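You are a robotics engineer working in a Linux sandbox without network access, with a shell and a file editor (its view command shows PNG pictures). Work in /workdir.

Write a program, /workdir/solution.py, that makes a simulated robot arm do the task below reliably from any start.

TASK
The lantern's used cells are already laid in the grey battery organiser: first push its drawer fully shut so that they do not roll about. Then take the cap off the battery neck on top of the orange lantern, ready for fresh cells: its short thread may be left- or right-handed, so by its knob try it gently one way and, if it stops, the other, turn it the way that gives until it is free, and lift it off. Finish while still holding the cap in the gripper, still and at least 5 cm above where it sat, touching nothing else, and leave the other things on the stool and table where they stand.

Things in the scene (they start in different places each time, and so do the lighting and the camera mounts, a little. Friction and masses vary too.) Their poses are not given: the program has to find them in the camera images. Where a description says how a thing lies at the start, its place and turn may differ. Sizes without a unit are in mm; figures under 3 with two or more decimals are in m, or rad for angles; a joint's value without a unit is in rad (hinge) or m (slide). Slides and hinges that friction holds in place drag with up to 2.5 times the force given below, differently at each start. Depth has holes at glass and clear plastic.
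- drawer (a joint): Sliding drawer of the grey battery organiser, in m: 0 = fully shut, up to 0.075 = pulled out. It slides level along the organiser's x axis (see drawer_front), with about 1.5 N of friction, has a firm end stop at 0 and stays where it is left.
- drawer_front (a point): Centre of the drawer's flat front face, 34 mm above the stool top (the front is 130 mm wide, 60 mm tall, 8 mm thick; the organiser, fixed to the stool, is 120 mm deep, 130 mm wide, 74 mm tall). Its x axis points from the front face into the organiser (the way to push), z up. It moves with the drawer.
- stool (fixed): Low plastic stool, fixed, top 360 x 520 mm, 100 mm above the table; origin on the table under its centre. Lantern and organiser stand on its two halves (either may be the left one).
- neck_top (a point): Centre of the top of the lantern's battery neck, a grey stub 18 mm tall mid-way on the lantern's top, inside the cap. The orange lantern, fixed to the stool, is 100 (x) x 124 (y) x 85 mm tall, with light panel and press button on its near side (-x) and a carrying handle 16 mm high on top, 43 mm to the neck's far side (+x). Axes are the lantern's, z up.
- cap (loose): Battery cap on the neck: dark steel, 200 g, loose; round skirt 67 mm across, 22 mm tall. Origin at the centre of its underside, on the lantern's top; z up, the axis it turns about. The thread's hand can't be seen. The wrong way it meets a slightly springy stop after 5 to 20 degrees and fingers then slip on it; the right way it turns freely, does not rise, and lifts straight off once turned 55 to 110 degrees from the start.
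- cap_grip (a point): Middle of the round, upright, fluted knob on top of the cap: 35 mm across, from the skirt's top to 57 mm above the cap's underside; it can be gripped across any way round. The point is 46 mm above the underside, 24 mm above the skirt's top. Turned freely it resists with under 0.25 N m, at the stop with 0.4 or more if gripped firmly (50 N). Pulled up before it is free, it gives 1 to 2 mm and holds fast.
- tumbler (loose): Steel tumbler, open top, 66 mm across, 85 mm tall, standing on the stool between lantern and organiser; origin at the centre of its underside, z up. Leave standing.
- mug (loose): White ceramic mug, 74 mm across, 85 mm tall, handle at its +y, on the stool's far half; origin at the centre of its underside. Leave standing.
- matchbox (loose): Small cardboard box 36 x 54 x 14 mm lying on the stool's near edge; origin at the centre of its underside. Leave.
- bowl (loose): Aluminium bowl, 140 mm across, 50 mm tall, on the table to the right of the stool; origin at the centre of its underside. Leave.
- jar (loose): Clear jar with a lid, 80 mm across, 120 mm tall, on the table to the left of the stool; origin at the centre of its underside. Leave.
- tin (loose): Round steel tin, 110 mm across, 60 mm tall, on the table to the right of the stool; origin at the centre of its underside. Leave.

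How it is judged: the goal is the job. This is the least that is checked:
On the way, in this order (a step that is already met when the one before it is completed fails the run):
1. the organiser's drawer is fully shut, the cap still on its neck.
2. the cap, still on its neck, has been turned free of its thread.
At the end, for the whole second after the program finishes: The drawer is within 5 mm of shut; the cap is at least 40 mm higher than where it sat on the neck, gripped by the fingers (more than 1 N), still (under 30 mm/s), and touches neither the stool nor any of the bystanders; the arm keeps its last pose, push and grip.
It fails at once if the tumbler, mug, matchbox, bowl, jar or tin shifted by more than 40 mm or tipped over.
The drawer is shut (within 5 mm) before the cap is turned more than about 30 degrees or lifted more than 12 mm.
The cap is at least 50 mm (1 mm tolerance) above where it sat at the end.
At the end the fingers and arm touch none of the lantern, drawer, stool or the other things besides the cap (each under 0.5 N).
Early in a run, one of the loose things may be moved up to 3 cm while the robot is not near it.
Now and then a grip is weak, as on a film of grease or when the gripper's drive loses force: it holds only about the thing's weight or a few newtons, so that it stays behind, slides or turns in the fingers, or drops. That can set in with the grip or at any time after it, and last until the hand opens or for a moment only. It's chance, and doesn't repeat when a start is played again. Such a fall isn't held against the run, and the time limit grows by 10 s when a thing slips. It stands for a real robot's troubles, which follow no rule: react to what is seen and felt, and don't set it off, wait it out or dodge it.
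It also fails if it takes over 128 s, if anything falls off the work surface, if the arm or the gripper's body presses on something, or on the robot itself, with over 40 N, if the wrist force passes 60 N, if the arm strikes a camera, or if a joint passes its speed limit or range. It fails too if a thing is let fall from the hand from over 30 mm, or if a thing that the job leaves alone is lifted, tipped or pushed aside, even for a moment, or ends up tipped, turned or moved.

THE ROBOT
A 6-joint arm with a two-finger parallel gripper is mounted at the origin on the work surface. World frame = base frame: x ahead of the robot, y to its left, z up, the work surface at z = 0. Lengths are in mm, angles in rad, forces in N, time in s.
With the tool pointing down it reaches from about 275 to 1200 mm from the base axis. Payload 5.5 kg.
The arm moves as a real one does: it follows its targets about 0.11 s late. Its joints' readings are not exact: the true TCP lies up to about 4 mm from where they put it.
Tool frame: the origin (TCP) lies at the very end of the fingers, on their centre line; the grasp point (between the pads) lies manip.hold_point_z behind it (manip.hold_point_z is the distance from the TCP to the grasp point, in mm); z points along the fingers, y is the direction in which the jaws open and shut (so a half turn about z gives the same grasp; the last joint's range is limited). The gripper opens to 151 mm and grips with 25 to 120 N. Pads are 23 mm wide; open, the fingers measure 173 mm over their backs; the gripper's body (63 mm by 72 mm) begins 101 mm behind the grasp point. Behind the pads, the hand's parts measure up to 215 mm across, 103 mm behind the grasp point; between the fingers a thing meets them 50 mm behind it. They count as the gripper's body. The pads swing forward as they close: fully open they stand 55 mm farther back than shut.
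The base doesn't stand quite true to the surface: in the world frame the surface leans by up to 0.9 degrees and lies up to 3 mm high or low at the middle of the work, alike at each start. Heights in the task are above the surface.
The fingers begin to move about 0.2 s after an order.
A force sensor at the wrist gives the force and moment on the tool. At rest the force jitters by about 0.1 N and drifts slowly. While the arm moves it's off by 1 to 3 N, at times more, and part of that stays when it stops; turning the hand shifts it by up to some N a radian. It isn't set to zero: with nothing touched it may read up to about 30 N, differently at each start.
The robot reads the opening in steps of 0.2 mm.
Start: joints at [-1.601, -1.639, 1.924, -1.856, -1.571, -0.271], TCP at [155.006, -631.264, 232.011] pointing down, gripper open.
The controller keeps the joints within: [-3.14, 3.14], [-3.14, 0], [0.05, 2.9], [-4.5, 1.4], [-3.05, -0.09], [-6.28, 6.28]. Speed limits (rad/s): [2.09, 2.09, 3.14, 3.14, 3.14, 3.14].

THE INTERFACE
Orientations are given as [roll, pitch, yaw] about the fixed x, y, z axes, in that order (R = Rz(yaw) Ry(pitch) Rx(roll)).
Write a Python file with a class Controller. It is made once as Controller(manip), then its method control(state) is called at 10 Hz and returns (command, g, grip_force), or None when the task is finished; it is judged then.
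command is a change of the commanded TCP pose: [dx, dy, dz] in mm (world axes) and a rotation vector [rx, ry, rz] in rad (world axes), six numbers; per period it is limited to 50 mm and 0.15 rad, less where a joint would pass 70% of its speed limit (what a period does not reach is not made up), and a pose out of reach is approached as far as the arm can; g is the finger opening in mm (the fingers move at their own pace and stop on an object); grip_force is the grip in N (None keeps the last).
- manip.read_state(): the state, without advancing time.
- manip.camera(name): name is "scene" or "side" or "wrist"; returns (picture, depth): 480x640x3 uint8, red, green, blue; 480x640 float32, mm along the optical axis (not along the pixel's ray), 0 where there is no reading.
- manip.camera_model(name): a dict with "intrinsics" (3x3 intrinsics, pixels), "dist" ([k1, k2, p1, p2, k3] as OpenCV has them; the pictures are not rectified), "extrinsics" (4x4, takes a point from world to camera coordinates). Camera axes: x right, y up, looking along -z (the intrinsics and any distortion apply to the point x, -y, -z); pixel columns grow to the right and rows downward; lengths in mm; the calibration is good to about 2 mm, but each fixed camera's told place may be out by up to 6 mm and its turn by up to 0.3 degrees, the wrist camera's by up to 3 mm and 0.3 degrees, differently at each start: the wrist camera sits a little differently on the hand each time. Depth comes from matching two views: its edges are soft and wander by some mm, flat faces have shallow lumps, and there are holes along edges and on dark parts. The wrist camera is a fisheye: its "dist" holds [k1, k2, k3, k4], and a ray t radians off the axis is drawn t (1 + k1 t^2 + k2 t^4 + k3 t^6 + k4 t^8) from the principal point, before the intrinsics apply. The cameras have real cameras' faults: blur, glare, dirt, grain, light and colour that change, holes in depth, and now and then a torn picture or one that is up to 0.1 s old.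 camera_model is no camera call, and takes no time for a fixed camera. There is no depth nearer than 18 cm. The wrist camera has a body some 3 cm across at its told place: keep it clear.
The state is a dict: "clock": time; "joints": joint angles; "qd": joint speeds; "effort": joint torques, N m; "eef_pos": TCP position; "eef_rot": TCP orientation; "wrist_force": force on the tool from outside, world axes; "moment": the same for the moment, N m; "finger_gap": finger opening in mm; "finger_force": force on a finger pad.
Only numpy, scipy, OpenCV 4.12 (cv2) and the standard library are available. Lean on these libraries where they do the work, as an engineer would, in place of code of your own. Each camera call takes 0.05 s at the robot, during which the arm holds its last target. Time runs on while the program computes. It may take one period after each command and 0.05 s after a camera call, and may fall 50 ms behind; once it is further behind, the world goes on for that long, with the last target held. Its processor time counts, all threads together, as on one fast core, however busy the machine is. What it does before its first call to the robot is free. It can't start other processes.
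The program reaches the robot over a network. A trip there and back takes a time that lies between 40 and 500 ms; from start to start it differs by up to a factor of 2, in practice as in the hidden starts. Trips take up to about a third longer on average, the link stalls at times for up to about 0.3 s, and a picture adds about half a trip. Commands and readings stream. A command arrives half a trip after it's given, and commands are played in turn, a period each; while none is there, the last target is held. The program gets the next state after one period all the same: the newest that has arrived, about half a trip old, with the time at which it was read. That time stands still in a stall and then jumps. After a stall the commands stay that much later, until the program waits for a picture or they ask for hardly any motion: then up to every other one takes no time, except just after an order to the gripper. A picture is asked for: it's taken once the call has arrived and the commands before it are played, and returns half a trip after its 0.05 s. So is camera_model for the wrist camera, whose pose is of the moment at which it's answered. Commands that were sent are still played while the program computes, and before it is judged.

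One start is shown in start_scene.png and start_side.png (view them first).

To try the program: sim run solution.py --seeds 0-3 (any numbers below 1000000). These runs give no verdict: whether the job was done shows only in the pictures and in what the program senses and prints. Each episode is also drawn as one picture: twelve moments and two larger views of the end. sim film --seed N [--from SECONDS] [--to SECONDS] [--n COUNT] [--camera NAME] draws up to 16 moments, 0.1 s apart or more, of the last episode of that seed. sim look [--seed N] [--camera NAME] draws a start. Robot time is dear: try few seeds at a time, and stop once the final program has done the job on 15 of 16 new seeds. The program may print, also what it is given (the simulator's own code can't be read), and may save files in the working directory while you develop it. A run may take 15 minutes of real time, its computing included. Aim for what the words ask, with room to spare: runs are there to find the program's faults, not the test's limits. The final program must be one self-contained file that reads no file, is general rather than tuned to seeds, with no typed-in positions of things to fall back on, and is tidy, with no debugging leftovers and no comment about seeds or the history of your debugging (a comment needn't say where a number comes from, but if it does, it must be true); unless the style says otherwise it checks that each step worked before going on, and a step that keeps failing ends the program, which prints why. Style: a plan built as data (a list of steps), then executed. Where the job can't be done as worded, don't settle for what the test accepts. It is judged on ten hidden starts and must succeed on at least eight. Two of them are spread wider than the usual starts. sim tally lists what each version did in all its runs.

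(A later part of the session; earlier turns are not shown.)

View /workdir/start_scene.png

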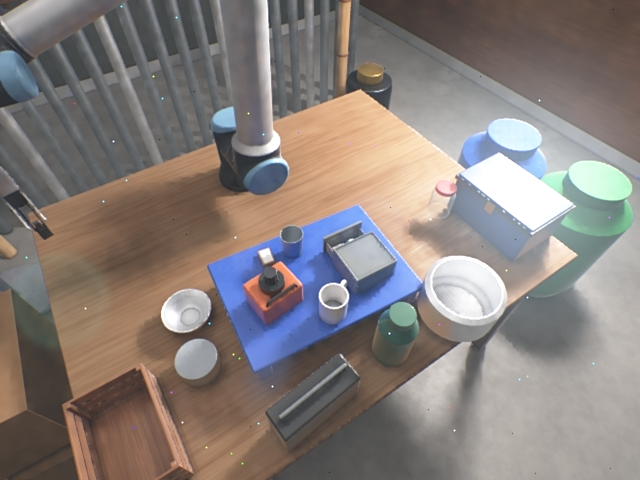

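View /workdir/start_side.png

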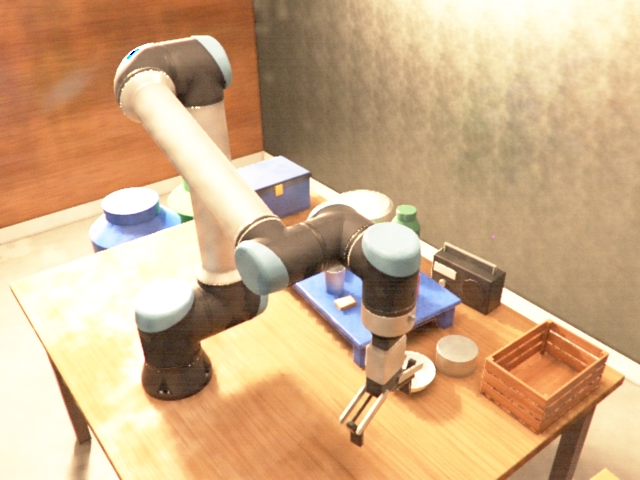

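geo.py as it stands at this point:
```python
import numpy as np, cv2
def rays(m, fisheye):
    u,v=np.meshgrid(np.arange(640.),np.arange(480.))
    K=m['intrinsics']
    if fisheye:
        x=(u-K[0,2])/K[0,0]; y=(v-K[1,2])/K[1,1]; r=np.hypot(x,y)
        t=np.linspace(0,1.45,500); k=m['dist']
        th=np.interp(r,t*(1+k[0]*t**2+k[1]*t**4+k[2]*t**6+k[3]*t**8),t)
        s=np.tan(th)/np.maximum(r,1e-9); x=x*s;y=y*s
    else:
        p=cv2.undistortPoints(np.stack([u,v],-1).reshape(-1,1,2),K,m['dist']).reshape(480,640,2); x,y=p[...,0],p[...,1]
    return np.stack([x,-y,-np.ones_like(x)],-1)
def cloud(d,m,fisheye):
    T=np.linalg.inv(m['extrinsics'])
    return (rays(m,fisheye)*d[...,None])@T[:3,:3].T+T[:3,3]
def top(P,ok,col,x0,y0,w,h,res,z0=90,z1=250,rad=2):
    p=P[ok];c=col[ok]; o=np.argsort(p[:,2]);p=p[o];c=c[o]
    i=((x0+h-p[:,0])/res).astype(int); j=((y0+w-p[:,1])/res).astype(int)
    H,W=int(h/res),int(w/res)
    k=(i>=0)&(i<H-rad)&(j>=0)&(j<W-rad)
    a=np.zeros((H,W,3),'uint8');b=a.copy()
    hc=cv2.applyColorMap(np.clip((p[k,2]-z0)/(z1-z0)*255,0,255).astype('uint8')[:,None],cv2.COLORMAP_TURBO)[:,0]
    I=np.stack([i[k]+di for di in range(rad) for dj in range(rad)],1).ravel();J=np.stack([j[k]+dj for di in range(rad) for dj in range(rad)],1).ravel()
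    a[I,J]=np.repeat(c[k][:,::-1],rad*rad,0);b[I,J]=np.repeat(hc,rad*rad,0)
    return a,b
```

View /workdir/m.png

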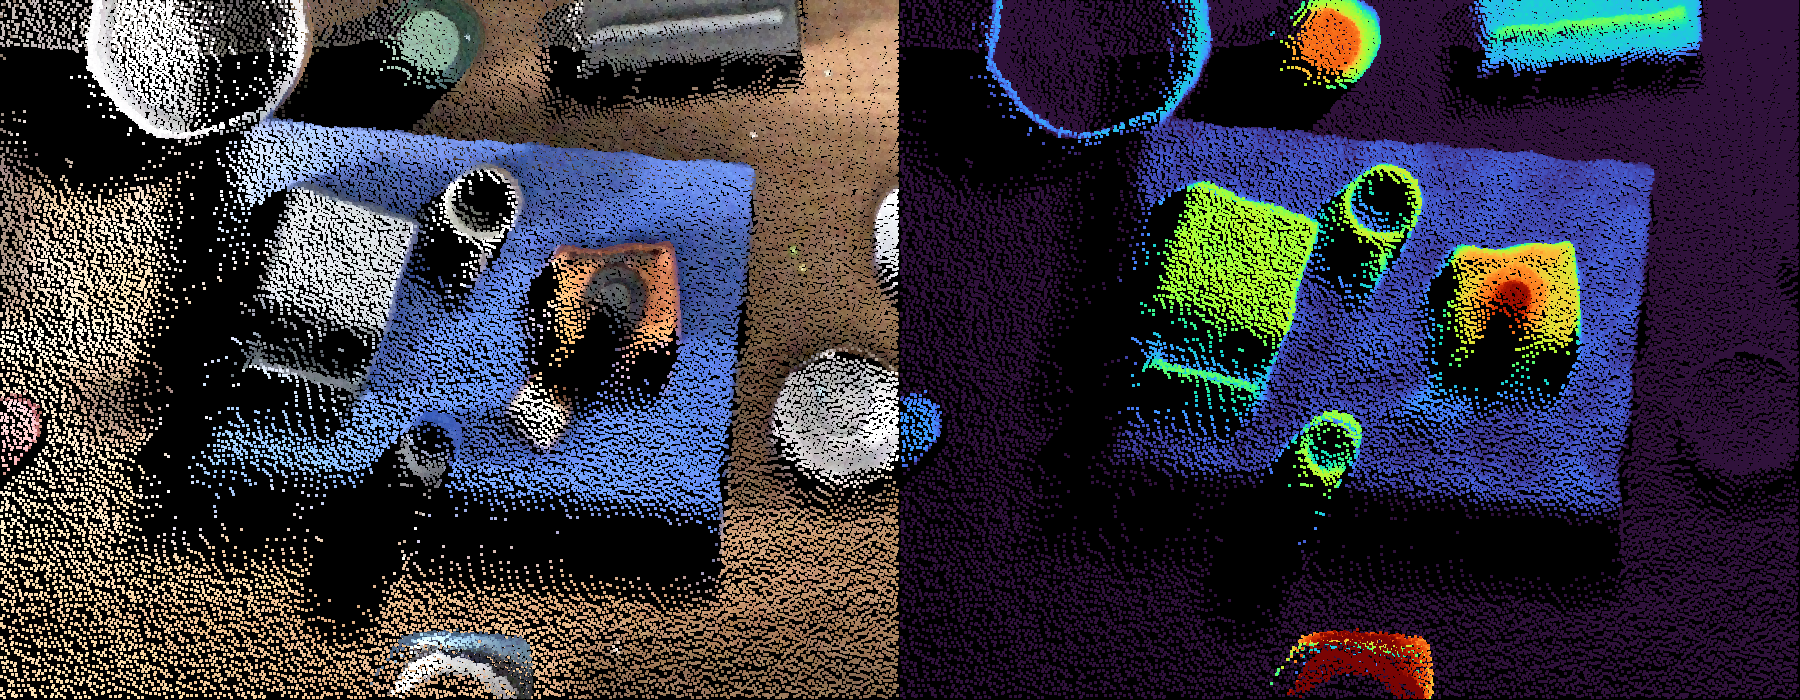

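```bash
cd /workdir; cat > probe2.py <<'E'
import numpy as np, pickle, os, cv2, sys
sys.path.insert(0,'/workdir')
from scipy.spatial.transform import Rotation as Rot
from scipy import ndimage
exec(open('/workdir/geo.py').read())
def plane(p,z0,tols):
    c=np.array([0,0,z0]);A=np.c_[p[:,:2],np.ones(len(p))]
    for t in tols:
        k=abs(p[:,2]-A@c)<t; c=np.linalg.lstsq(A[k],p[k,2],rcond=None)[0]
    return c
def coarse(P):
    p=P[(P[:,0]>150)&(P[:,0]<1100)&(abs(P[:,1])<700)&(P[:,2]<300)&(P[:,2]>-40)]
    c=plane(p[::5],0,(25,12,6)); h=p[:,2]-p[:,:2]@c[:2]-c[2]
    def blob(k,op):
        g=np.zeros((220,280),'uint8'); ij=((p[k,:2]+[0,700])/5).astype(int); g[ij[:,0],ij[:,1]]=1
        g=cv2.morphologyEx(g,cv2.MORPH_CLOSE,np.ones((3,3)));g=cv2.morphologyEx(g,cv2.MORPH_OPEN,np.ones((op,op)))
        l,n=ndimage.label(g); b=np.argmax(np.bincount(l.ravel())[1:])+1
        return (np.argwhere(l==b)+.5)*5-[0,700]
    s=blob(abs(h-100)<8,5); r=cv2.minAreaRect(s.astype('f4'));print('stool',r,c)
    a=np.radians(r[2]);q=(p[:,:2]-r[0])@np.array([[np.cos(a),-np.sin(a)],[np.sin(a),np.cos(a)]])
    on=(abs(q)<np.array(r[1])/2).all(1)
    o=blob(on&(abs(h-174)<6),7); print('org',cv2.minAreaRect(o.astype('f4')))
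    k=blob(on&(h>222)&(h<255),3); print('cap',k.mean(0),len(k))
    return o.mean(0),k.mean(0)
class Controller:
    def __init__(s,m): s.m=m; s.g=s.run(); s.out={}; s.gap=151
    def control(s,st):
        s.st=st
        try: c=next(s.g)
        except StopIteration: return None
        return c,s.gap,50
    def move(s,p,yaw,v=250,w=1.2):
        p=np.array(p,float);d=p-s.p;dy=yaw-s.yaw
        n=max(2,int(np.ceil(15*max(np.linalg.norm(d)/v,abs(dy)/w,.4))))
        t=np.linspace(0,1,n+1);t=np.diff(t*t*(3-2*t))
        for k in t: yield np.r_[d*k,0,0,dy*k]
        s.p=p;s.yaw=yaw
    def shot(s,name,cam='wrist'):
        for i in range(4): yield np.zeros(6)
        s.out[name]=(s.m.camera(cam),s.m.camera_model(cam),s.m.read_state())
        st=s.out[name][2];print(name,st['clock'],st['eef_pos']-s.p,st['eef_rot'][2]-s.yaw,st['wrist_force'],st['moment'])
    def run(s):
        s.p=s.st['eef_pos'].copy();s.yaw=s.st['eef_rot'][2]
        yield from s.shot('scene','scene')
        (im,d),m,_=s.out['scene']
        o,k=coarse(cloud(d,m,False)[d>0])
        yield from s.move([s.p[0]+100,s.p[1]+100,330],s.yaw)
        yield from s.move([o[0]-90,o[1],330],-np.pi)
        yield from s.move([o[0]-90,o[1],250],-np.pi)
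        yield from s.shot('org')
        s.gap=0
        for i in range(15): yield np.zeros(6)
        yield from s.shot('orgshut')
        yield from s.shot('sideshut','side')
        s.gap=151
        yield from s.move([o[0]-90,o[1],300],-np.pi)
        yield from s.move([*k,300],-np.pi)
        yield from s.move([*k,250],-np.pi)
        yield from s.shot('cap0')
        yield from s.move([*k,250],-np.pi/2)
        yield from s.shot('cap1')
        yield from s.move([*k,250],0)
        yield from s.shot('cap2')
        pickle.dump(s.out,open('/workdir/d/q_%d_%d.pkl'%(k[0],k[1]),'wb'))
E
python3 -c "
from probe2 import *
o=pickle.load(open('d/p0.pkl','rb'))
(p,d),m=o['scene'];print(coarse(cloud(d,m,False)[d>0]))"
```

```text
stool ((582.555908203125, -31.379119873046875), (516.8739013671875, 360.7673645019531), 84.35175323486328) [ 0.00461118 -0.00795396 -0.56399164]
org ((643.9151000976562, 112.45283508300781), (133.92654418945312, 119.50369262695312), 74.05460357666016)
cap [ 602.5 -162.5] 45
(array([643.01282051, 110.98717949]), array([ 602.5, -162.5]))
```

```bash
cd /workdir; sim run probe2.py --seeds 0,5,6; ls d pics
```

```text
seed 0: ran (24.01 s, 0.06 s of it while the program computed)
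  peaks (forces smoothed over 0.04 s; joint_speed as a share of its limit): {'wrist_N': 2.37, 'joint_speed': 0.37}
  printed:
    scene 0.7917 [ 0.00017944 -0.0376146   0.01125463] -7.723723260233406e-05 [ 2.41374884  4.44427213 -7.19863761] [ 0.15952238 -0.00721535  0.04000442]
    stool ((582.4080810546875, -32.64764404296875), (515.24072265625, 363.8731994628906), 84.64418029785156) [ 0.00444671 -0.00805913 -0.29031553]
    org ((641.1345825195312, 113.32691955566406), (131.55870056152344, 119.71842193603516), 74.74488067626953)
    cap [ 600.46296296 -159.90740741] 54
    org 8.125 [ 0.02596583 -0.03831521  0.01219001] 6.283118275471048 [ 4.70674252 -0.15612178 -7.29283688] [ 0.04305231 -0.19063987  0.04213319]
    orgshut 10.875 [-0.00783168 -0.01170367  0.01187703] 6.283146273089083 [ 4.80853452 -0.19665839 -7.18741369] [ 0.0412907  -0.1773264   0.04498139]
    sideshut 11.775 [ 0.01225268 -0.00437812  0.05042571] 2.950861074424438e-05 [ 4.90259431 -0.15726073 -7.10173794] [ 0.05111613 -0.18125812  0.04807   ]
    cap0 15.9583 [ 0.01952651 -0.04005133  0.02976433] 7.898682907736543e-08 [ 4.51391196 -0.28772756 -7.08156678] [ 0.05821137 -0.17353907  0.04905704]
    cap1 19.2917 [ 0.01797868 -0.02074599  0.04846081] -2.9346250936868046e-05 [ 2.91393416  3.89227638 -7.14022577] [ 0.14960344 -0.03463473  0.04412043]
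    cap2 22.5333 [ 0.03301882 -0.02019931  0.03274617] -3.2672258999166814e-05 [-1.1242894   2.79594241 -7.11337609] [0.01511234 0.0563893  0.01894189]
seed 5: ran (22.38 s, 0.07 s of it while the program computed)
  peaks (forces smoothed over 0.04 s; joint_speed as a share of its limit): {'wrist_N': 1.62, 'joint_speed': 0.43}
  printed:
    scene 0.8667 [-0.01866899  0.00393586  0.01950399] -2.2066615726679117e-05 [ 1.21850206 -5.17699045 -1.14708949] [-0.32876542 -0.03642167 -0.1634622 ]
    stool ((596.6605834960938, 38.978668212890625), (513.9262084960938, 347.0775146484375), 88.15238952636719) [ 3.49794986e-03 -1.28811889e-02  4.22975857e+00]
    org ((599.9999389648438, -94.99999237060547), (114.99998474121094, 114.99998474121094), 0.0)
    cap [610.65789474 176.84210526] 38
    org 6.8917 [-0.02049431 -0.00582248 -0.00730081] 6.283134235621731 [ 2.64367357 -6.15648851 -0.85128663] [-0.35874305 -0.1344592  -0.05481905]
    orgshut 9.525 [-0.03054359 -0.00524142 -0.02890409] 6.283153858877455 [ 2.60901288 -6.23477256 -0.78656977] [-0.3625265  -0.14932083 -0.05333784]
    sideshut 10.3833 [-0.01719912 -0.00595969 -0.00478405] 6.283120000966427 [ 2.76203339 -6.12017994 -0.82196649] [-0.35709116 -0.14704729 -0.05867528]
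    cap0 14.5583 [-0.02578928  0.02515669 -0.00944753] 6.283142372109785 [ 2.86597848 -6.30356184 -0.68854404] [-0.37716577 -0.15428325 -0.05668257]
    cap1 17.7583 [ 0.00021318 -0.00711895 -0.01395286] -0.0001236021791382047 [ 1.27952708 -5.34719611 -1.16416976] [-0.3608963  -0.04919751 -0.20432855]
    cap2 20.9583 [ 0.01139038  0.0208981  -0.00077313] -4.985468175799923e-05 [ 0.09102059 -6.57052461 -0.70169072] [-0.43717021 -0.02319986  0.14191596]
seed 6: ran (23.16 s, 0.06 s of it while the program computed)
  peaks (forces smoothed over 0.04 s; joint_speed as a share of its limit): {'wrist_N': 2.12, 'joint_speed': 0.45}
  printed:
    scene 0.7833 [ 0.01050811  0.00631187 -0.02071379] 1.392427400492835e-06 [-2.31979368  5.86263156  0.62986098] [ 0.19174207  0.07922355 -0.1594964 ]
    stool ((581.7953491210938, -24.98199462890625), (511.49847412109375, 356.29315185546875), 88.53119659423828) [ 0.00768721 -0.0097576  -2.80911491]
    org ((615.4000244140625, -170.300048828125), (119.50102996826172, 125.15789031982422), 8.130102157592773)
    cap [631.19230769 122.73076923] 65
    org 6.6833 [ 0.00941852 -0.00105734 -0.03205495] 6.444725264609374e-05 [-1.43235416  3.12973404  0.89337448] [0.10886334 0.02583239 0.11016764]
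    orgshut 9.5083 [ 0.03706841 -0.01277719 -0.03179138] 1.9879174881332062e-05 [-1.3862672   3.12864354  0.80363873] [0.11341239 0.02008087 0.11143902]
    sideshut 10.4 [ 0.03525319  0.00473415 -0.01433652] 2.2129088326217072e-05 [-1.55710593  3.20994999  1.09135874] [0.11126023 0.02016782 0.10237972]
    cap0 14.9917 [0.04692998 0.00785013 0.00967843] 6.5670512534588e-05 [-1.53814733  3.19757759  0.82664127] [0.10020492 0.02397657 0.11760598]
    cap1 18.2917 [ 0.03875539 -0.00945227 -0.01675321] 1.9386689376510446e-05 [-1.73586095  5.6234036   0.58527679] [ 0.16497456  0.08232537 -0.11361173]
    cap2 21.7083 [ 0.01958822 -0.01929818 -0.03391042] 4.094641402074828e-05 [-4.53584378  5.17500247  0.74652818] [ 0.12628846  0.14620114 -0.25096418]
seed 0 drawn, picture: /workdir/pics/film_4_0.png
seed 5 drawn, picture: /workdir/pics/film_4_5.png
seed 6 drawn, picture: /workdir/pics/film_4_6.png
3 run
d:
p0.pkl
q_600_-159.pkl
q_610_176.pkl
q_631_122.pkl

pics:
film_4_0.png
film_4_5.png
film_4_6.png
look_1.png
look_2.png
look_3.png
look_4.png
look_5.png
look_6.png
```

```bash
cd /workdir; cat > v.py <<'E'
from geo import *;import pickle,glob
R=[];S=[]
for f in sorted(glob.glob('d/q_*')):
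    o=pickle.load(open(f,'rb'))
    R.append(np.hstack([cv2.resize(o[n][0][0][100:380,180:460,::-1],None,fx=1.7,fy=1.7,interpolation=cv2.INTER_CUBIC) for n in('org','orgshut','cap0','cap2')]))
    r=[]
    for n in ('org','cap0','cap2'):
        (p,d),m,st=o[n];P=cloud(d,m,True);c=st['eef_pos']; 
        if n=='org': a,b=top(P,(d>0)&(P[...,2]<260),p,c[0]-120,c[1]-160,320,320,1,rad=2)
        else: a,b=top(P,(d>0)&(P[...,2]<260),p,c[0]-80,c[1]-80,160,160,.5,170,250,rad=3)
        r+=[a,b]
    S.append(np.hstack(r))
cv2.imwrite('m.png',np.vstack(R));cv2.imwrite('m2.png',np.vstack(S))
cv2.imwrite('m3.png',cv2.resize(o['sideshut'][0][0][...,::-1],None,fx=2,fy=2,interpolation=cv2.INTER_CUBIC))
E
python3 v.py
```

View /workdir/m.png

View /workdir/m2.png

View /workdir/m3.png

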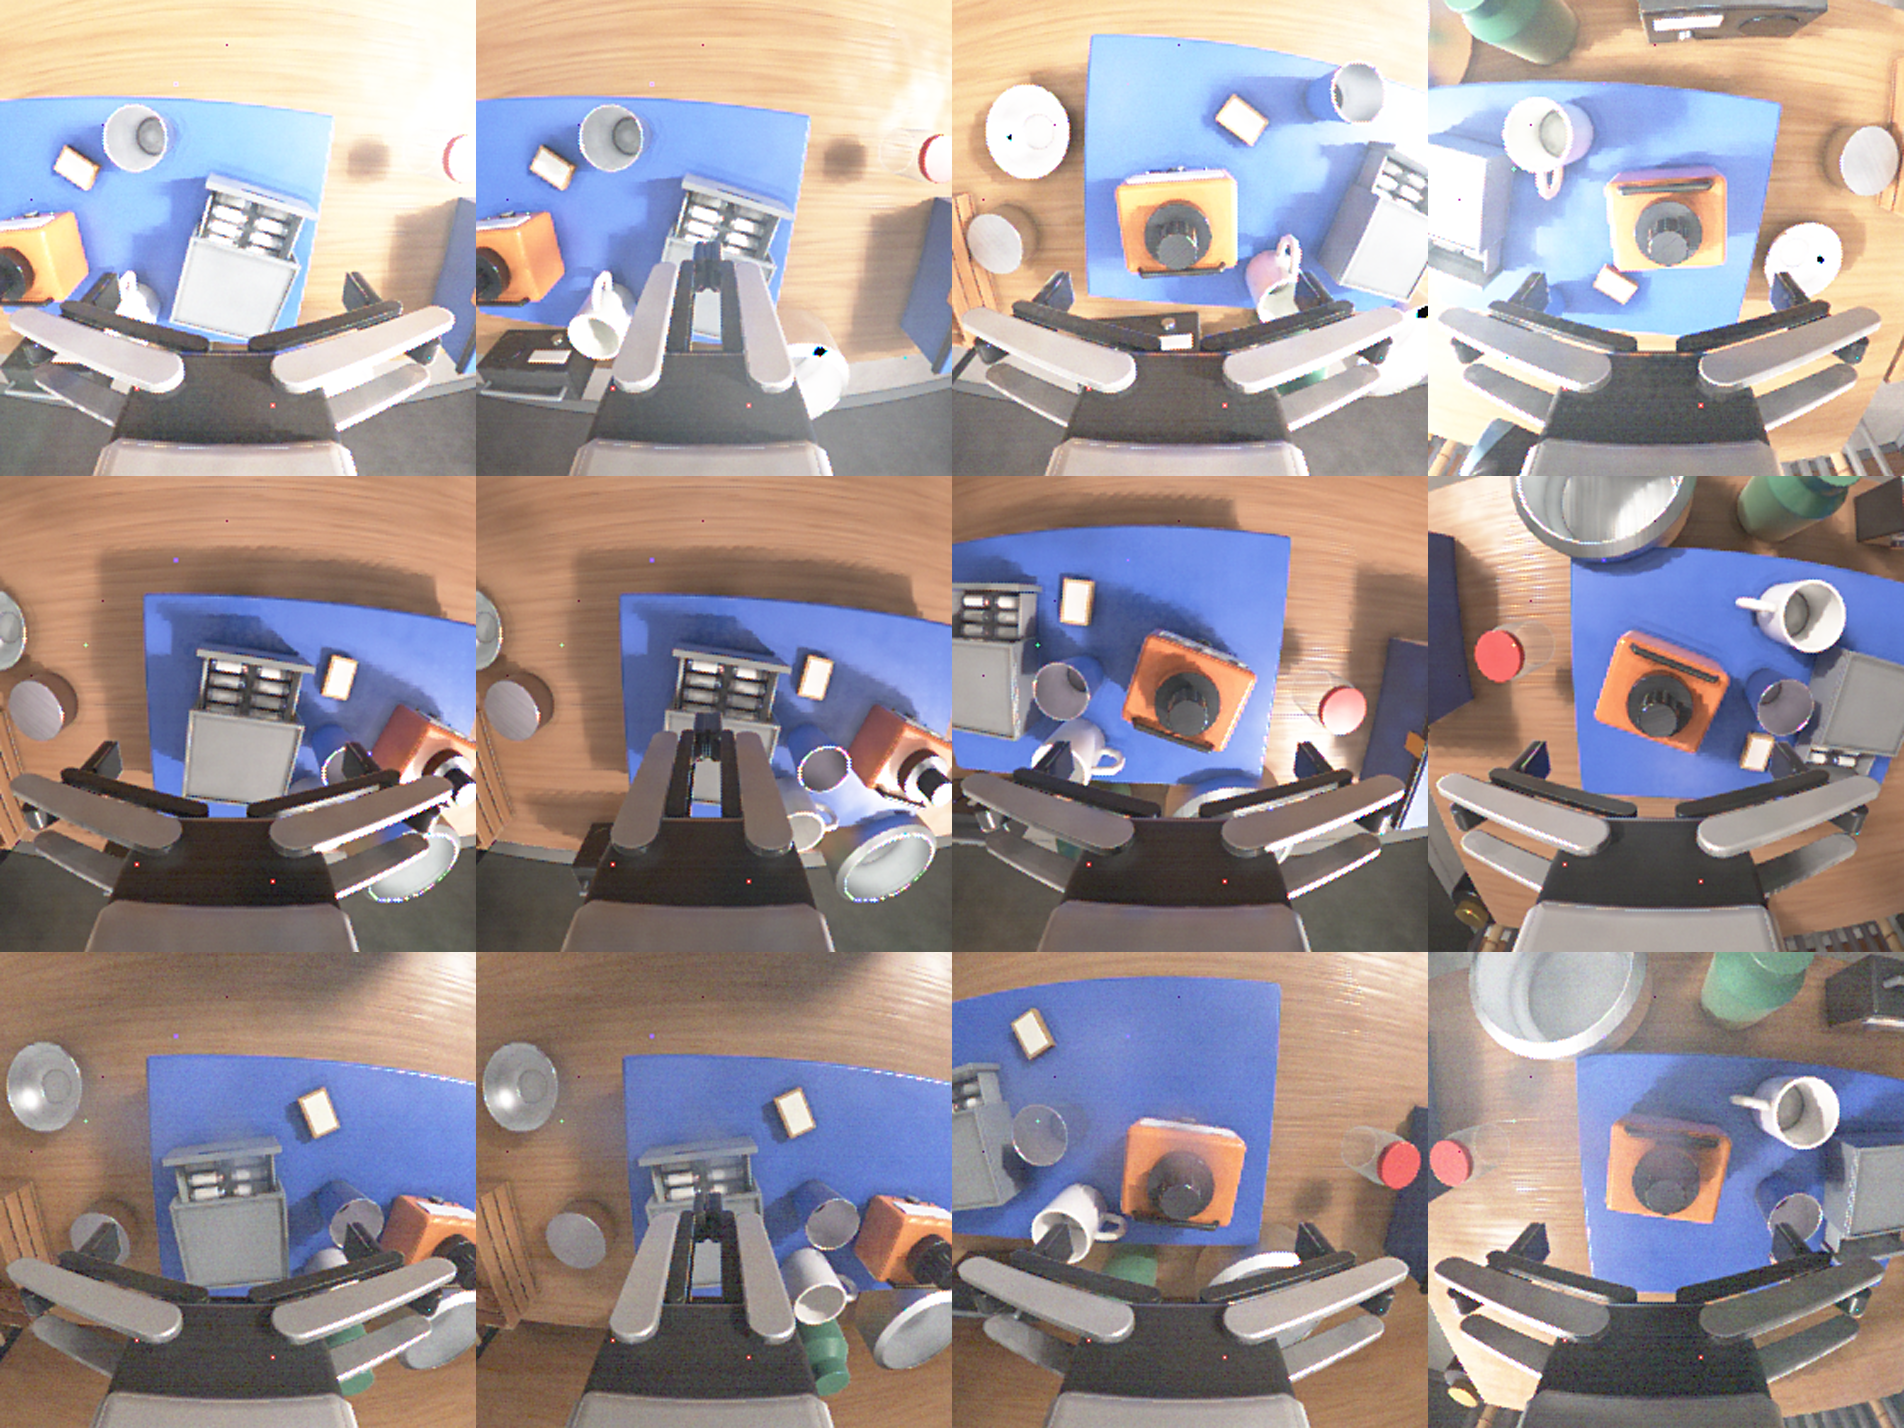

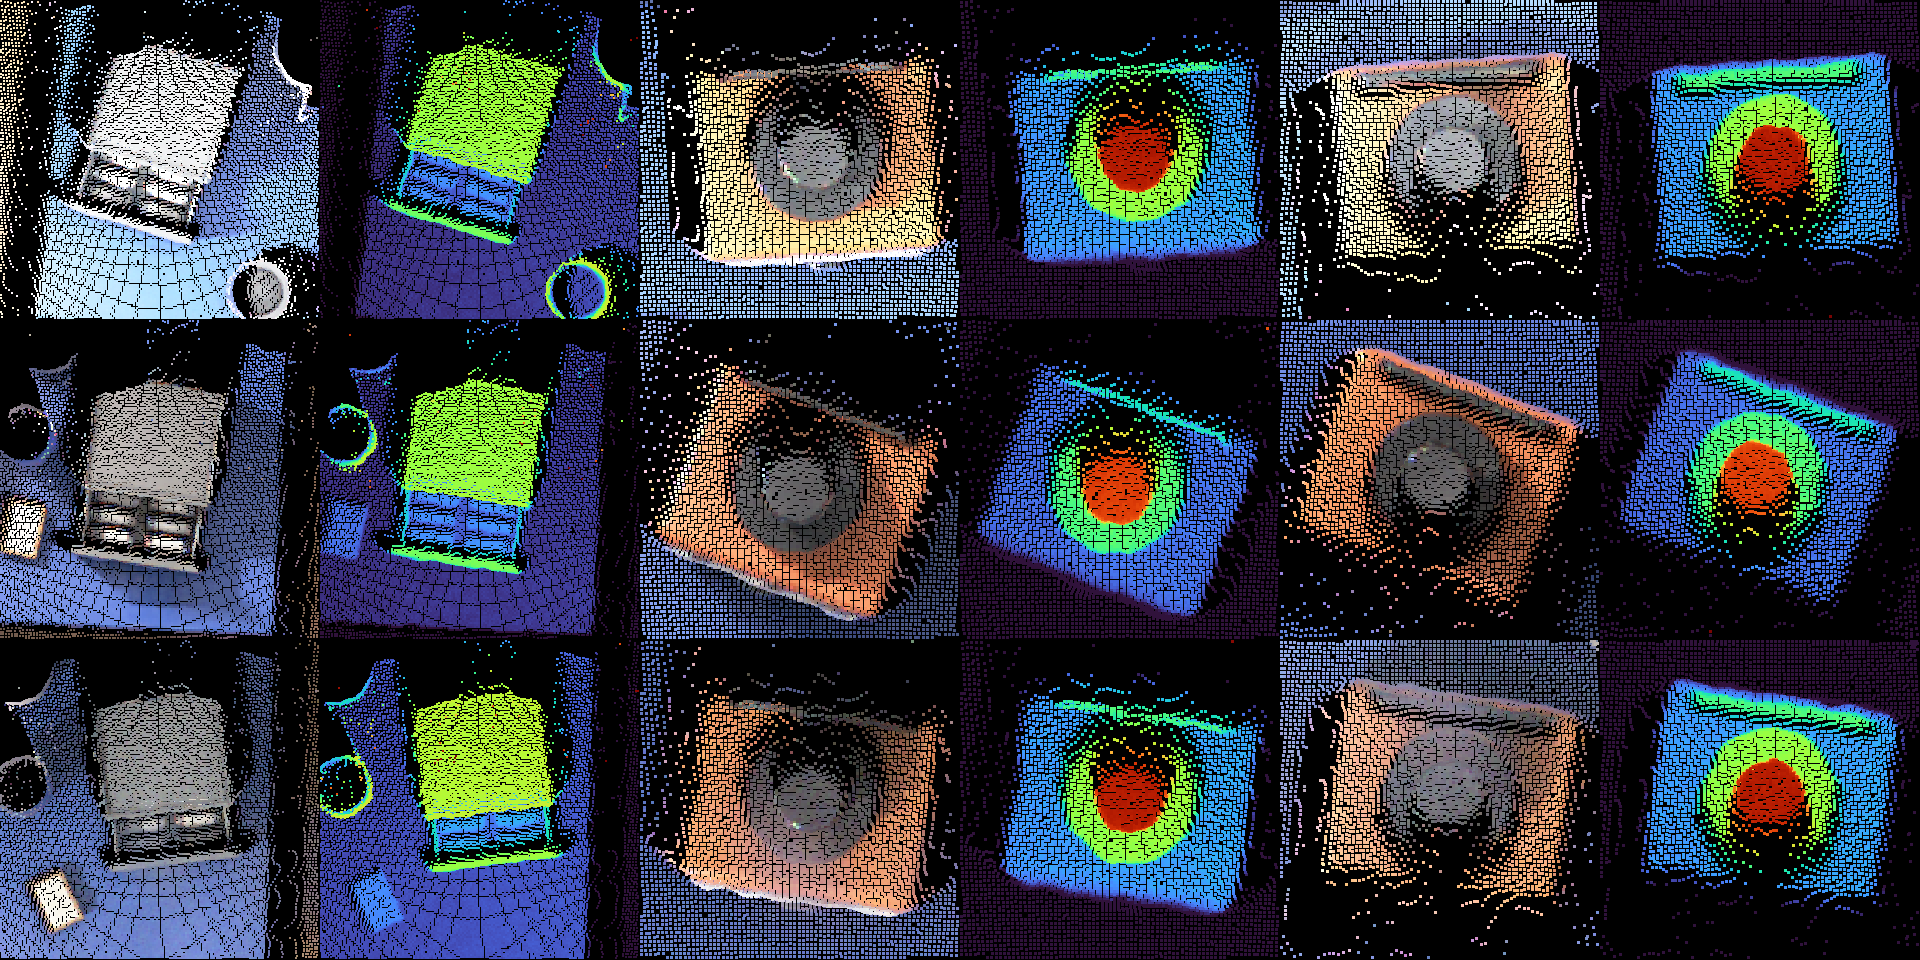

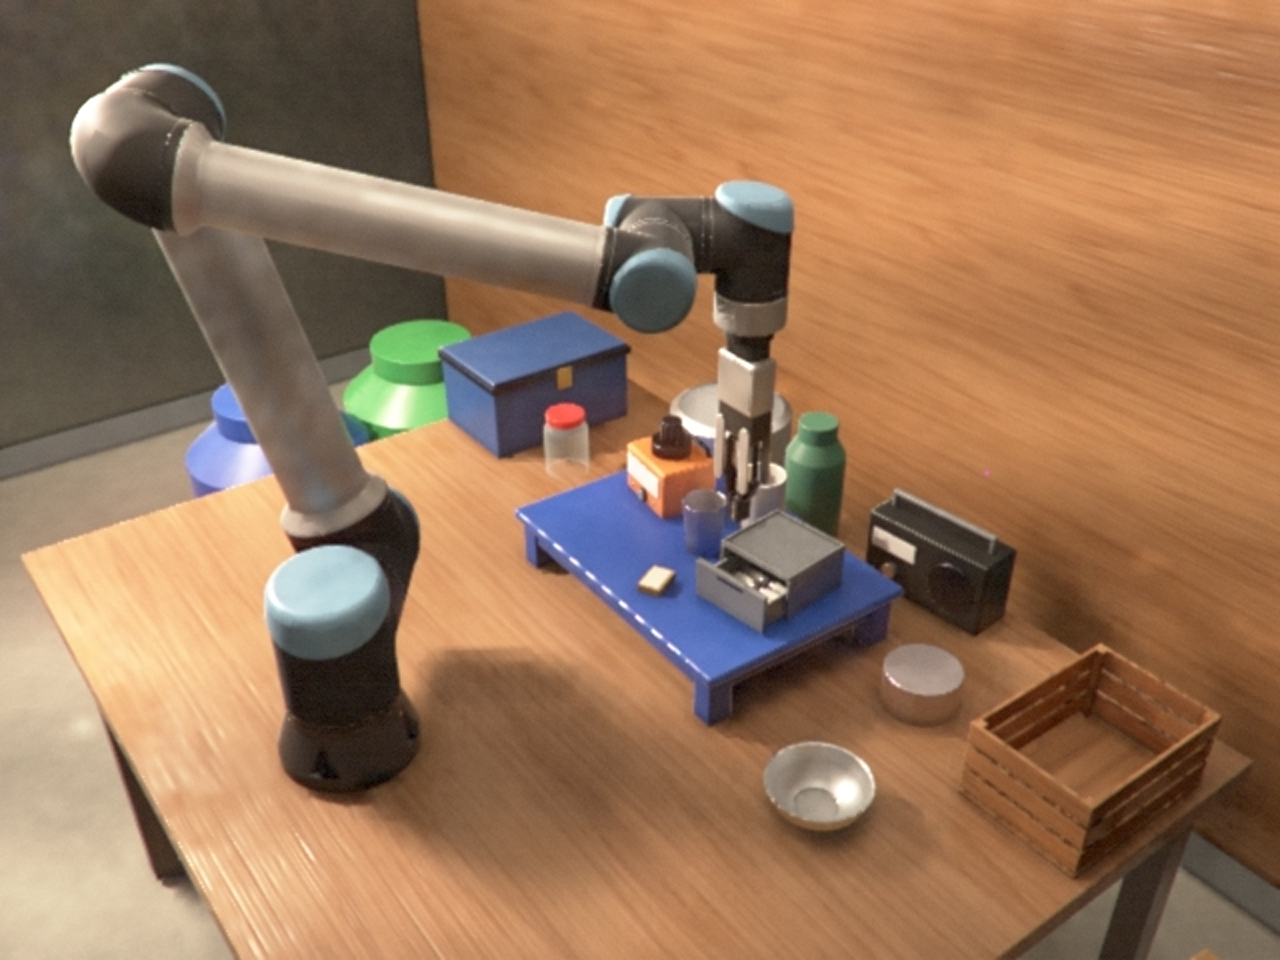

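```bash
cd /workdir; cat > solution.py <<'E'
"""Shut the organiser's drawer, then unscrew the lantern's cap and hold it up.

The job is the list PLAN at the end of the file. Each step is a generator that
yields one robot command per period and raises StepFailed when its check fails.
The tool points straight down throughout. Units: mm, rad, N, N m, s.
"""
from collections import namedtuple

import cv2
import numpy as np
from scipy import ndimage
from scipy.spatial.transform import Rotation

PERIOD = 0.1
UP = np.array([0.0, 0.0, 1.0])

# Sizes of the things.
STOOL_HEIGHT = 100.0
HOUSING_HEIGHT = 74.0
HOUSING_DEPTH = 120.0
FRONT_TOP = 64.0
FRONT_THICKNESS = 8.0
DRAWER_TRAVEL = 75.0
LANTERN_HEIGHT = 85.0
CAP_HEIGHT = 57.0
KNOB_HEIGHT = 35.0
KNOB_WIDTH = 35.0

# The hand.
FULLY_OPEN = 151.0
PAD_HALF_WIDTH = 11.5
GRIP_FORCE = 50.0


class StepFailed(Exception):
    """A step did not do what it should; the message says why."""


def require(condition, reason):
    if not condition:
        raise StepFailed(reason)


def heading(angle):
    return np.array([np.cos(angle), np.sin(angle), 0.0])


# ---------------------------------------------------------------- perception

def pixel_rays(model, fisheye):
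    """Each pixel's ray in camera axes, scaled to unit depth."""
    u, v = np.meshgrid(np.arange(640.0), np.arange(480.0))
    pixels = np.stack([u, v], -1).reshape(-1, 1, 2)
    undistort = cv2.fisheye.undistortPoints if fisheye else cv2.undistortPoints
    xy = undistort(pixels, np.asarray(model["intrinsics"], float), np.asarray(model["dist"], float))
    xy = xy.reshape(-1, 2)
    rays = np.c_[xy[:, 0], -xy[:, 1], -np.ones(len(xy))]
    rays[np.abs(xy).max(1) > 2.0] = np.nan
    return rays


def to_world(depth, rays, model):
    depth = depth.ravel()
    valid = (depth > 0) & np.isfinite(rays[:, 0])
    pose = np.linalg.inv(model["extrinsics"])
    return (rays[valid] * depth[valid, None]) @ pose[:3, :3].T + pose[:3, 3]


def within(points, centre, radius):
    return points[np.hypot(*(points[:, :2] - centre[:2]).T) < radius]


def fit_level(points, height, tolerances, what):
    """Coefficients of the nearly level plane z = a x + b y + c that lies about `height`."""
    design = np.c_[points[:, :2], np.ones(len(points))]
    plane = np.array([0.0, 0.0, height])
    for tolerance in tolerances:
        near = np.abs(points[:, 2] - design @ plane) < tolerance
        require(near.sum() > 50, f"{what} is not in view")
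        plane = np.linalg.lstsq(design[near], points[near, 2], rcond=None)[0]
    return plane


def level_at(plane, points):
    return points[..., :2] @ plane[:2] + plane[2]


def largest_patch(points, min_width, what, cell=5.0):
    """Cell centres of the largest patch covered by the points, seen from above."""
    require(len(points) > 10, f"{what} is not in view")
    origin = points[:, :2].min(0) - 10 * cell
    index = ((points[:, :2] - origin) / cell).astype(int)
    grid = np.zeros(index.max(0) + 10, bool)
    grid[tuple(index.T)] = True
    grid = ndimage.binary_closing(grid, np.ones((3, 3)))
    grid = ndimage.binary_opening(grid, np.ones((int(min_width / cell),) * 2))
    labels, count = ndimage.label(grid)
    require(count > 0, f"{what} is not in view")
    largest = 1 + np.argmax(np.bincount(labels.ravel())[1:])
    return ((np.argwhere(labels == largest) + 0.5) * cell + origin).astype(np.float32)


def local(points, origin, angle):
    """Points as (ahead, left, up) of a frame at `origin`, turned by `angle` about z."""
    return (points - origin) @ Rotation.from_euler("z", angle).as_matrix()


def find_layout(points):
    """Rough places from the scene camera: (housing's foot, way to push, knob's top)."""
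    x, y, z = points.T
    points = points[(x > 200) & (x < 1100) & (np.abs(y) < 700) & (z > -40) & (z < 300)]
    table = fit_level(points[::5], 0.0, (25, 12, 6), "the table")
    height = points[:, 2] - level_at(table, points) - STOOL_HEIGHT

    middle, size, turn = cv2.minAreaRect(largest_patch(points[np.abs(height) < 9], 25, "the stool"))
    on_stool = (np.abs(local(points, [*middle, 0], np.radians(turn))[:, :2]) < np.array(size) / 2 + 10).all(1)
    points, height = points[on_stool], height[on_stool]

    def on_top(xy, rise):
        return np.array([*xy, level_at(table, np.array(xy)) + STOOL_HEIGHT + rise])

    knob_rise = LANTERN_HEIGHT + CAP_HEIGHT
    lantern = largest_patch(points[(height > LANTERN_HEIGHT + 12) & (height < knob_rise + 15)], 15, "the cap")
    knob = on_top(lantern.mean(0), knob_rise)

    flat = (np.abs(height - HOUSING_HEIGHT) < 7) & (np.hypot(*(points[:, :2] - knob[:2]).T) > 85)
    middle, size, turn = cv2.minAreaRect(largest_patch(points[flat], 35, "the organiser"))
    require(90 < min(size) and max(size) < 190, "the organiser's top has not the expected size")
    housing = on_top(middle, 0.0)

    # The drawer faces the robot: take the housing's side nearest to the stool's depth axis.
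    sides = np.radians(turn) + np.arange(-2, 3) * np.pi / 2
    return housing, sides[np.argmin(np.abs(sides))], knob


Drawer = namedtuple("Drawer", "shut_front angle opening")


def find_drawer(points, housing, angle):
    """The drawer from a wrist view: where its front is when shut (at stool level),
    the way to push, and how far it is open."""
    points = within(points, housing, 260)
    stool = fit_level(points, housing[2], (14, 7, 3), "the stool")
    points = np.c_[points[:, :2], points[:, 2] - level_at(stool, points)]
    top = within(points[np.abs(points[:, 2] - HOUSING_HEIGHT) < 4.5], housing, 110)
    origin = np.array([*largest_patch(top, 35, "the organiser").mean(0), 0.0])

    # The near edge of the housing's top gives the drawer's axis.
    lanes = np.arange(-44.0, 45.0, 4.0)
    for _ in range(2):
        p = local(top, origin, angle)
        p = p[p[:, 0] > -HOUSING_DEPTH / 2 - 25]
        edge = np.array([(p[hit, 0].min(), y) for y in lanes if (hit := np.abs(p[:, 1] - y) < 2).any()], np.float32)
        require(len(edge) > 0.7 * len(lanes), "the organiser's near edge is not in view")
        dx, dy, x0, y0 = cv2.fitLine(edge, cv2.DIST_HUBER, 1.0, 0.01, 0.01).ravel()
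        origin_to_edge = x0 - y0 * dx / dy
        mouth = origin + origin_to_edge * heading(angle)
        angle -= np.arctan(dx / dy)
    p = local(top, mouth, angle)
    band = p[(p[:, 0] > 5) & (p[:, 0] < 45) & (np.abs(p[:, 1]) < 80), 1]
    mouth += np.mean(np.percentile(band, [2, 98])) * heading(angle + np.pi / 2)

    # The front is the outermost upright face that spans all the lanes.
    p = local(points, mouth, angle)
    p = p[(p[:, 2] > 30) & (p[:, 2] < FRONT_TOP - 3) & (np.abs(p[:, 1]) < 48)]
    for x in np.arange(-DRAWER_TRAVEL - FRONT_THICKNESS - 15, 5):
        hit = np.abs(p[:, 0] - x) < 2
        if len(np.unique(p[hit, 1] // 8)) >= 10:
            face = np.median(p[np.abs(p[:, 0] - x - 1) < 4, 0])
            shut_front = mouth - FRONT_THICKNESS * heading(angle)
            shut_front[2] = level_at(stool, shut_front)
            return Drawer(shut_front, angle, -face - FRONT_THICKNESS)
    raise StepFailed("the drawer's front is not in view")


def find_knob(points, guess):
    """Centre of the knob's top from a wrist view."""
    points = within(points, guess, 50)
    points = points[np.abs(points[:, 2] - guess[2]) < 20]
    require(len(points) > 100, "the knob is not in view")
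    top = points[points[:, 2] > np.percentile(points[:, 2], 90) - 4]
    centre = np.median(top, 0)
    for _ in range(3):
        top = within(points[np.abs(points[:, 2] - centre[2]) < 2.5], centre, KNOB_WIDTH / 2 + 5)
        require(len(top) > 80, "the knob's top is not in view")
        centre = np.array([*top[:, :2].mean(0), np.median(top[:, 2])])
    return centre
E
cat > t.py <<'E'
from solution import *;import pickle,glob,time
np.set_printoptions(precision=1,suppress=True)
def cl(e,f): (p,d),m=e[:2]; return to_world(d,pixel_rays(m,f),m)
for f in sorted(glob.glob('d/q_*')):
    o=pickle.load(open(f,'rb'))
    t=time.time();h,a,k=find_layout(cl(o['scene'],False));print(h,np.degrees(a),k,time.time()-t)
    t=time.time();D=find_drawer(cl(o['org'],True),h,a);print(D,np.degrees(D.angle),time.time()-t)
    ks=np.array([find_knob(cl(o['cap%d'%i],True),k) for i in range(3)]);c=(ks[0]+ks[2])/2;print(c,ks-c)
    for i in (0,2):
      P=cl(o['cap%d'%i],True); print(fit_level(within(P,k,250),k[2]-142,(14,7,3),'')*[1000,1000,1], level_at(fit_level(within(P,k,250),k[2]-142,(14,7,3),''),k))
    P=cl(o['orgshut'],True);st=o['orgshut'][2];q=local(P,st['eef_pos'],st['eef_rot'][2]);q=q[(np.abs(q[:,:2])<45).all(1)&(q[:,2]>-15)]
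    for z in range(-10,60,5):
        s=q[(q[:,2]>z)&(q[:,2]<z+5)]
        if len(s)>3: print(z,len(s),np.percentile(s[:,0],[50,90]),np.percentile(s[:,1],[3,97]))
E
python3 t.py
```

```text
[641.5 114.1 101.6] -12.994621276855462 [ 604.9 -162.8  245.7] 0.07232046127319336
Drawer(shut_front=array([579. , 128.4,  98.3]), angle=np.float64(-0.295611064615394), opening=np.float64(56.186905030606624)) -16.937266379831147 0.042118072509765625
[ 601.6 -166.5  244.1] [[-0.1 -0.3 -0.1]
 [ 0.9 -0.3 -0.1]
 [ 0.1  0.3  0.1]]
[  2.8 -15.7  97.4] 101.68373773468744
[  0.2  -6.7 100.5] 101.69454067494873
-10 5 [3.5 3.8] [-3.2 13.7]
-5 4 [-16.8   6.4] [-7.2  5.7]
0 6 [7.3 7.9] [-7.3 11.6]
5 12 [ 8.6 10. ] [-9.8  8.4]
10 29 [ 8.8 10.5] [-16.   10.1]
15 31 [ 9.5 10.6] [-10.6  10.5]
20 29 [ 9.  10.1] [-35.    9.5]
25 27 [ 9.6 10.6] [-8.7 17.6]
30 32 [ 9.8 10.6] [-11.5  11. ]
35 104 [ 3.  10.3] [-6.9 12.2]
40 137 [4.4 9.9] [-13.9  12.5]
45 75 [ 3.8 11.8] [-15.7  14.4]
50 62 [ 9.3 12.3] [-18.7  32.6]
55 58 [11.8 16.2] [-25.3  34.9]
[599.4 -98.4 107.6] 0.0 [617.1 174.2 246.1] 0.0534365177154541
Drawer(shut_front=array([528.7, -78.4,  98.3]), angle=np.float64(-0.15936972061172128), opening=np.float64(59.77362118366868)) -9.131212373230714 0.04097723960876465
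[609.8 179.3 238. ] [[-3.8 -0.1 -0. ]
 [-0.  -3.8  0.2]
 [ 3.8  0.1  0. ]]
[  3.2 -13.3  96.4] 96.05137802803335
[  2.1 -15.6  97.4] 95.98708215717262
-5 6 [ 9.1 10.5] [-17.8  -1. ]
0 7 [13.  13.3] [-9.9  7.8]
5 13 [13.4 13.8] [-9.7  9.5]
10 22 [14.  14.4] [-10.2   6.3]
15 21 [13.9 14.9] [-12.8   8.7]
20 32 [13.7 14.9] [-15.   13.9]
25 30 [13.6 15. ] [-25.4   9.7]
30 52 [13.1 14.5] [-13.3  24.8]
35 113 [ 8.6 14. ] [-9.  12.7]
40 134 [ 7.6 14.8] [-19.6  14.8]
45 71 [ 9.6 16.1] [-30.4  18.8]
50 59 [14.4 16. ] [-22.7  18.3]
55 55 [15.4 20.1] [-26.6  36.1]
[ 615.2 -174.2  103.6] 0.0 [628.2 125.2 242.7] 0.05210375785827637
Drawer(shut_front=array([ 545.3, -179.9,  105. ]), angle=np.float64(0.1268636304885149), opening=np.float64(43.24759094931388)) 7.268750600699098 0.03940629959106445
[633.4 118.3 243.8] [[-2.3 -0.   0. ]
 [ 0.  -2.  -0. ]
 [ 2.3  0.  -0. ]]
[  4.5 -15.6 101.2] 102.12928158503664
[  0.8 -12.4 103.2] 102.13398727361616
-5 5 [7.3 8.2] [-9.1  7.6]
0 5 [6.7 8.7] [-10.4  10.2]
5 13 [10.1 10.9] [-10.2  15.1]
10 22 [10.8 12.9] [-10.1  18. ]
15 27 [11.2 12.4] [-15.2  14.3]
20 27 [11.6 12.6] [-22.   23.4]
25 33 [11.7 12.4] [-9.3 12.4]
30 32 [11.3 12.2] [-25.5  13.1]
35 65 [10.3 12.4] [-19.1  18.1]
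40 121 [ 7.3 12.3] [-7.6 10.1]
45 120 [ 6.1 13.8] [-17.8  25.4]
50 79 [10.9 14.3] [-24.3  26.1]
55 57 [13.5 14.7] [-28.2  29.1]
```

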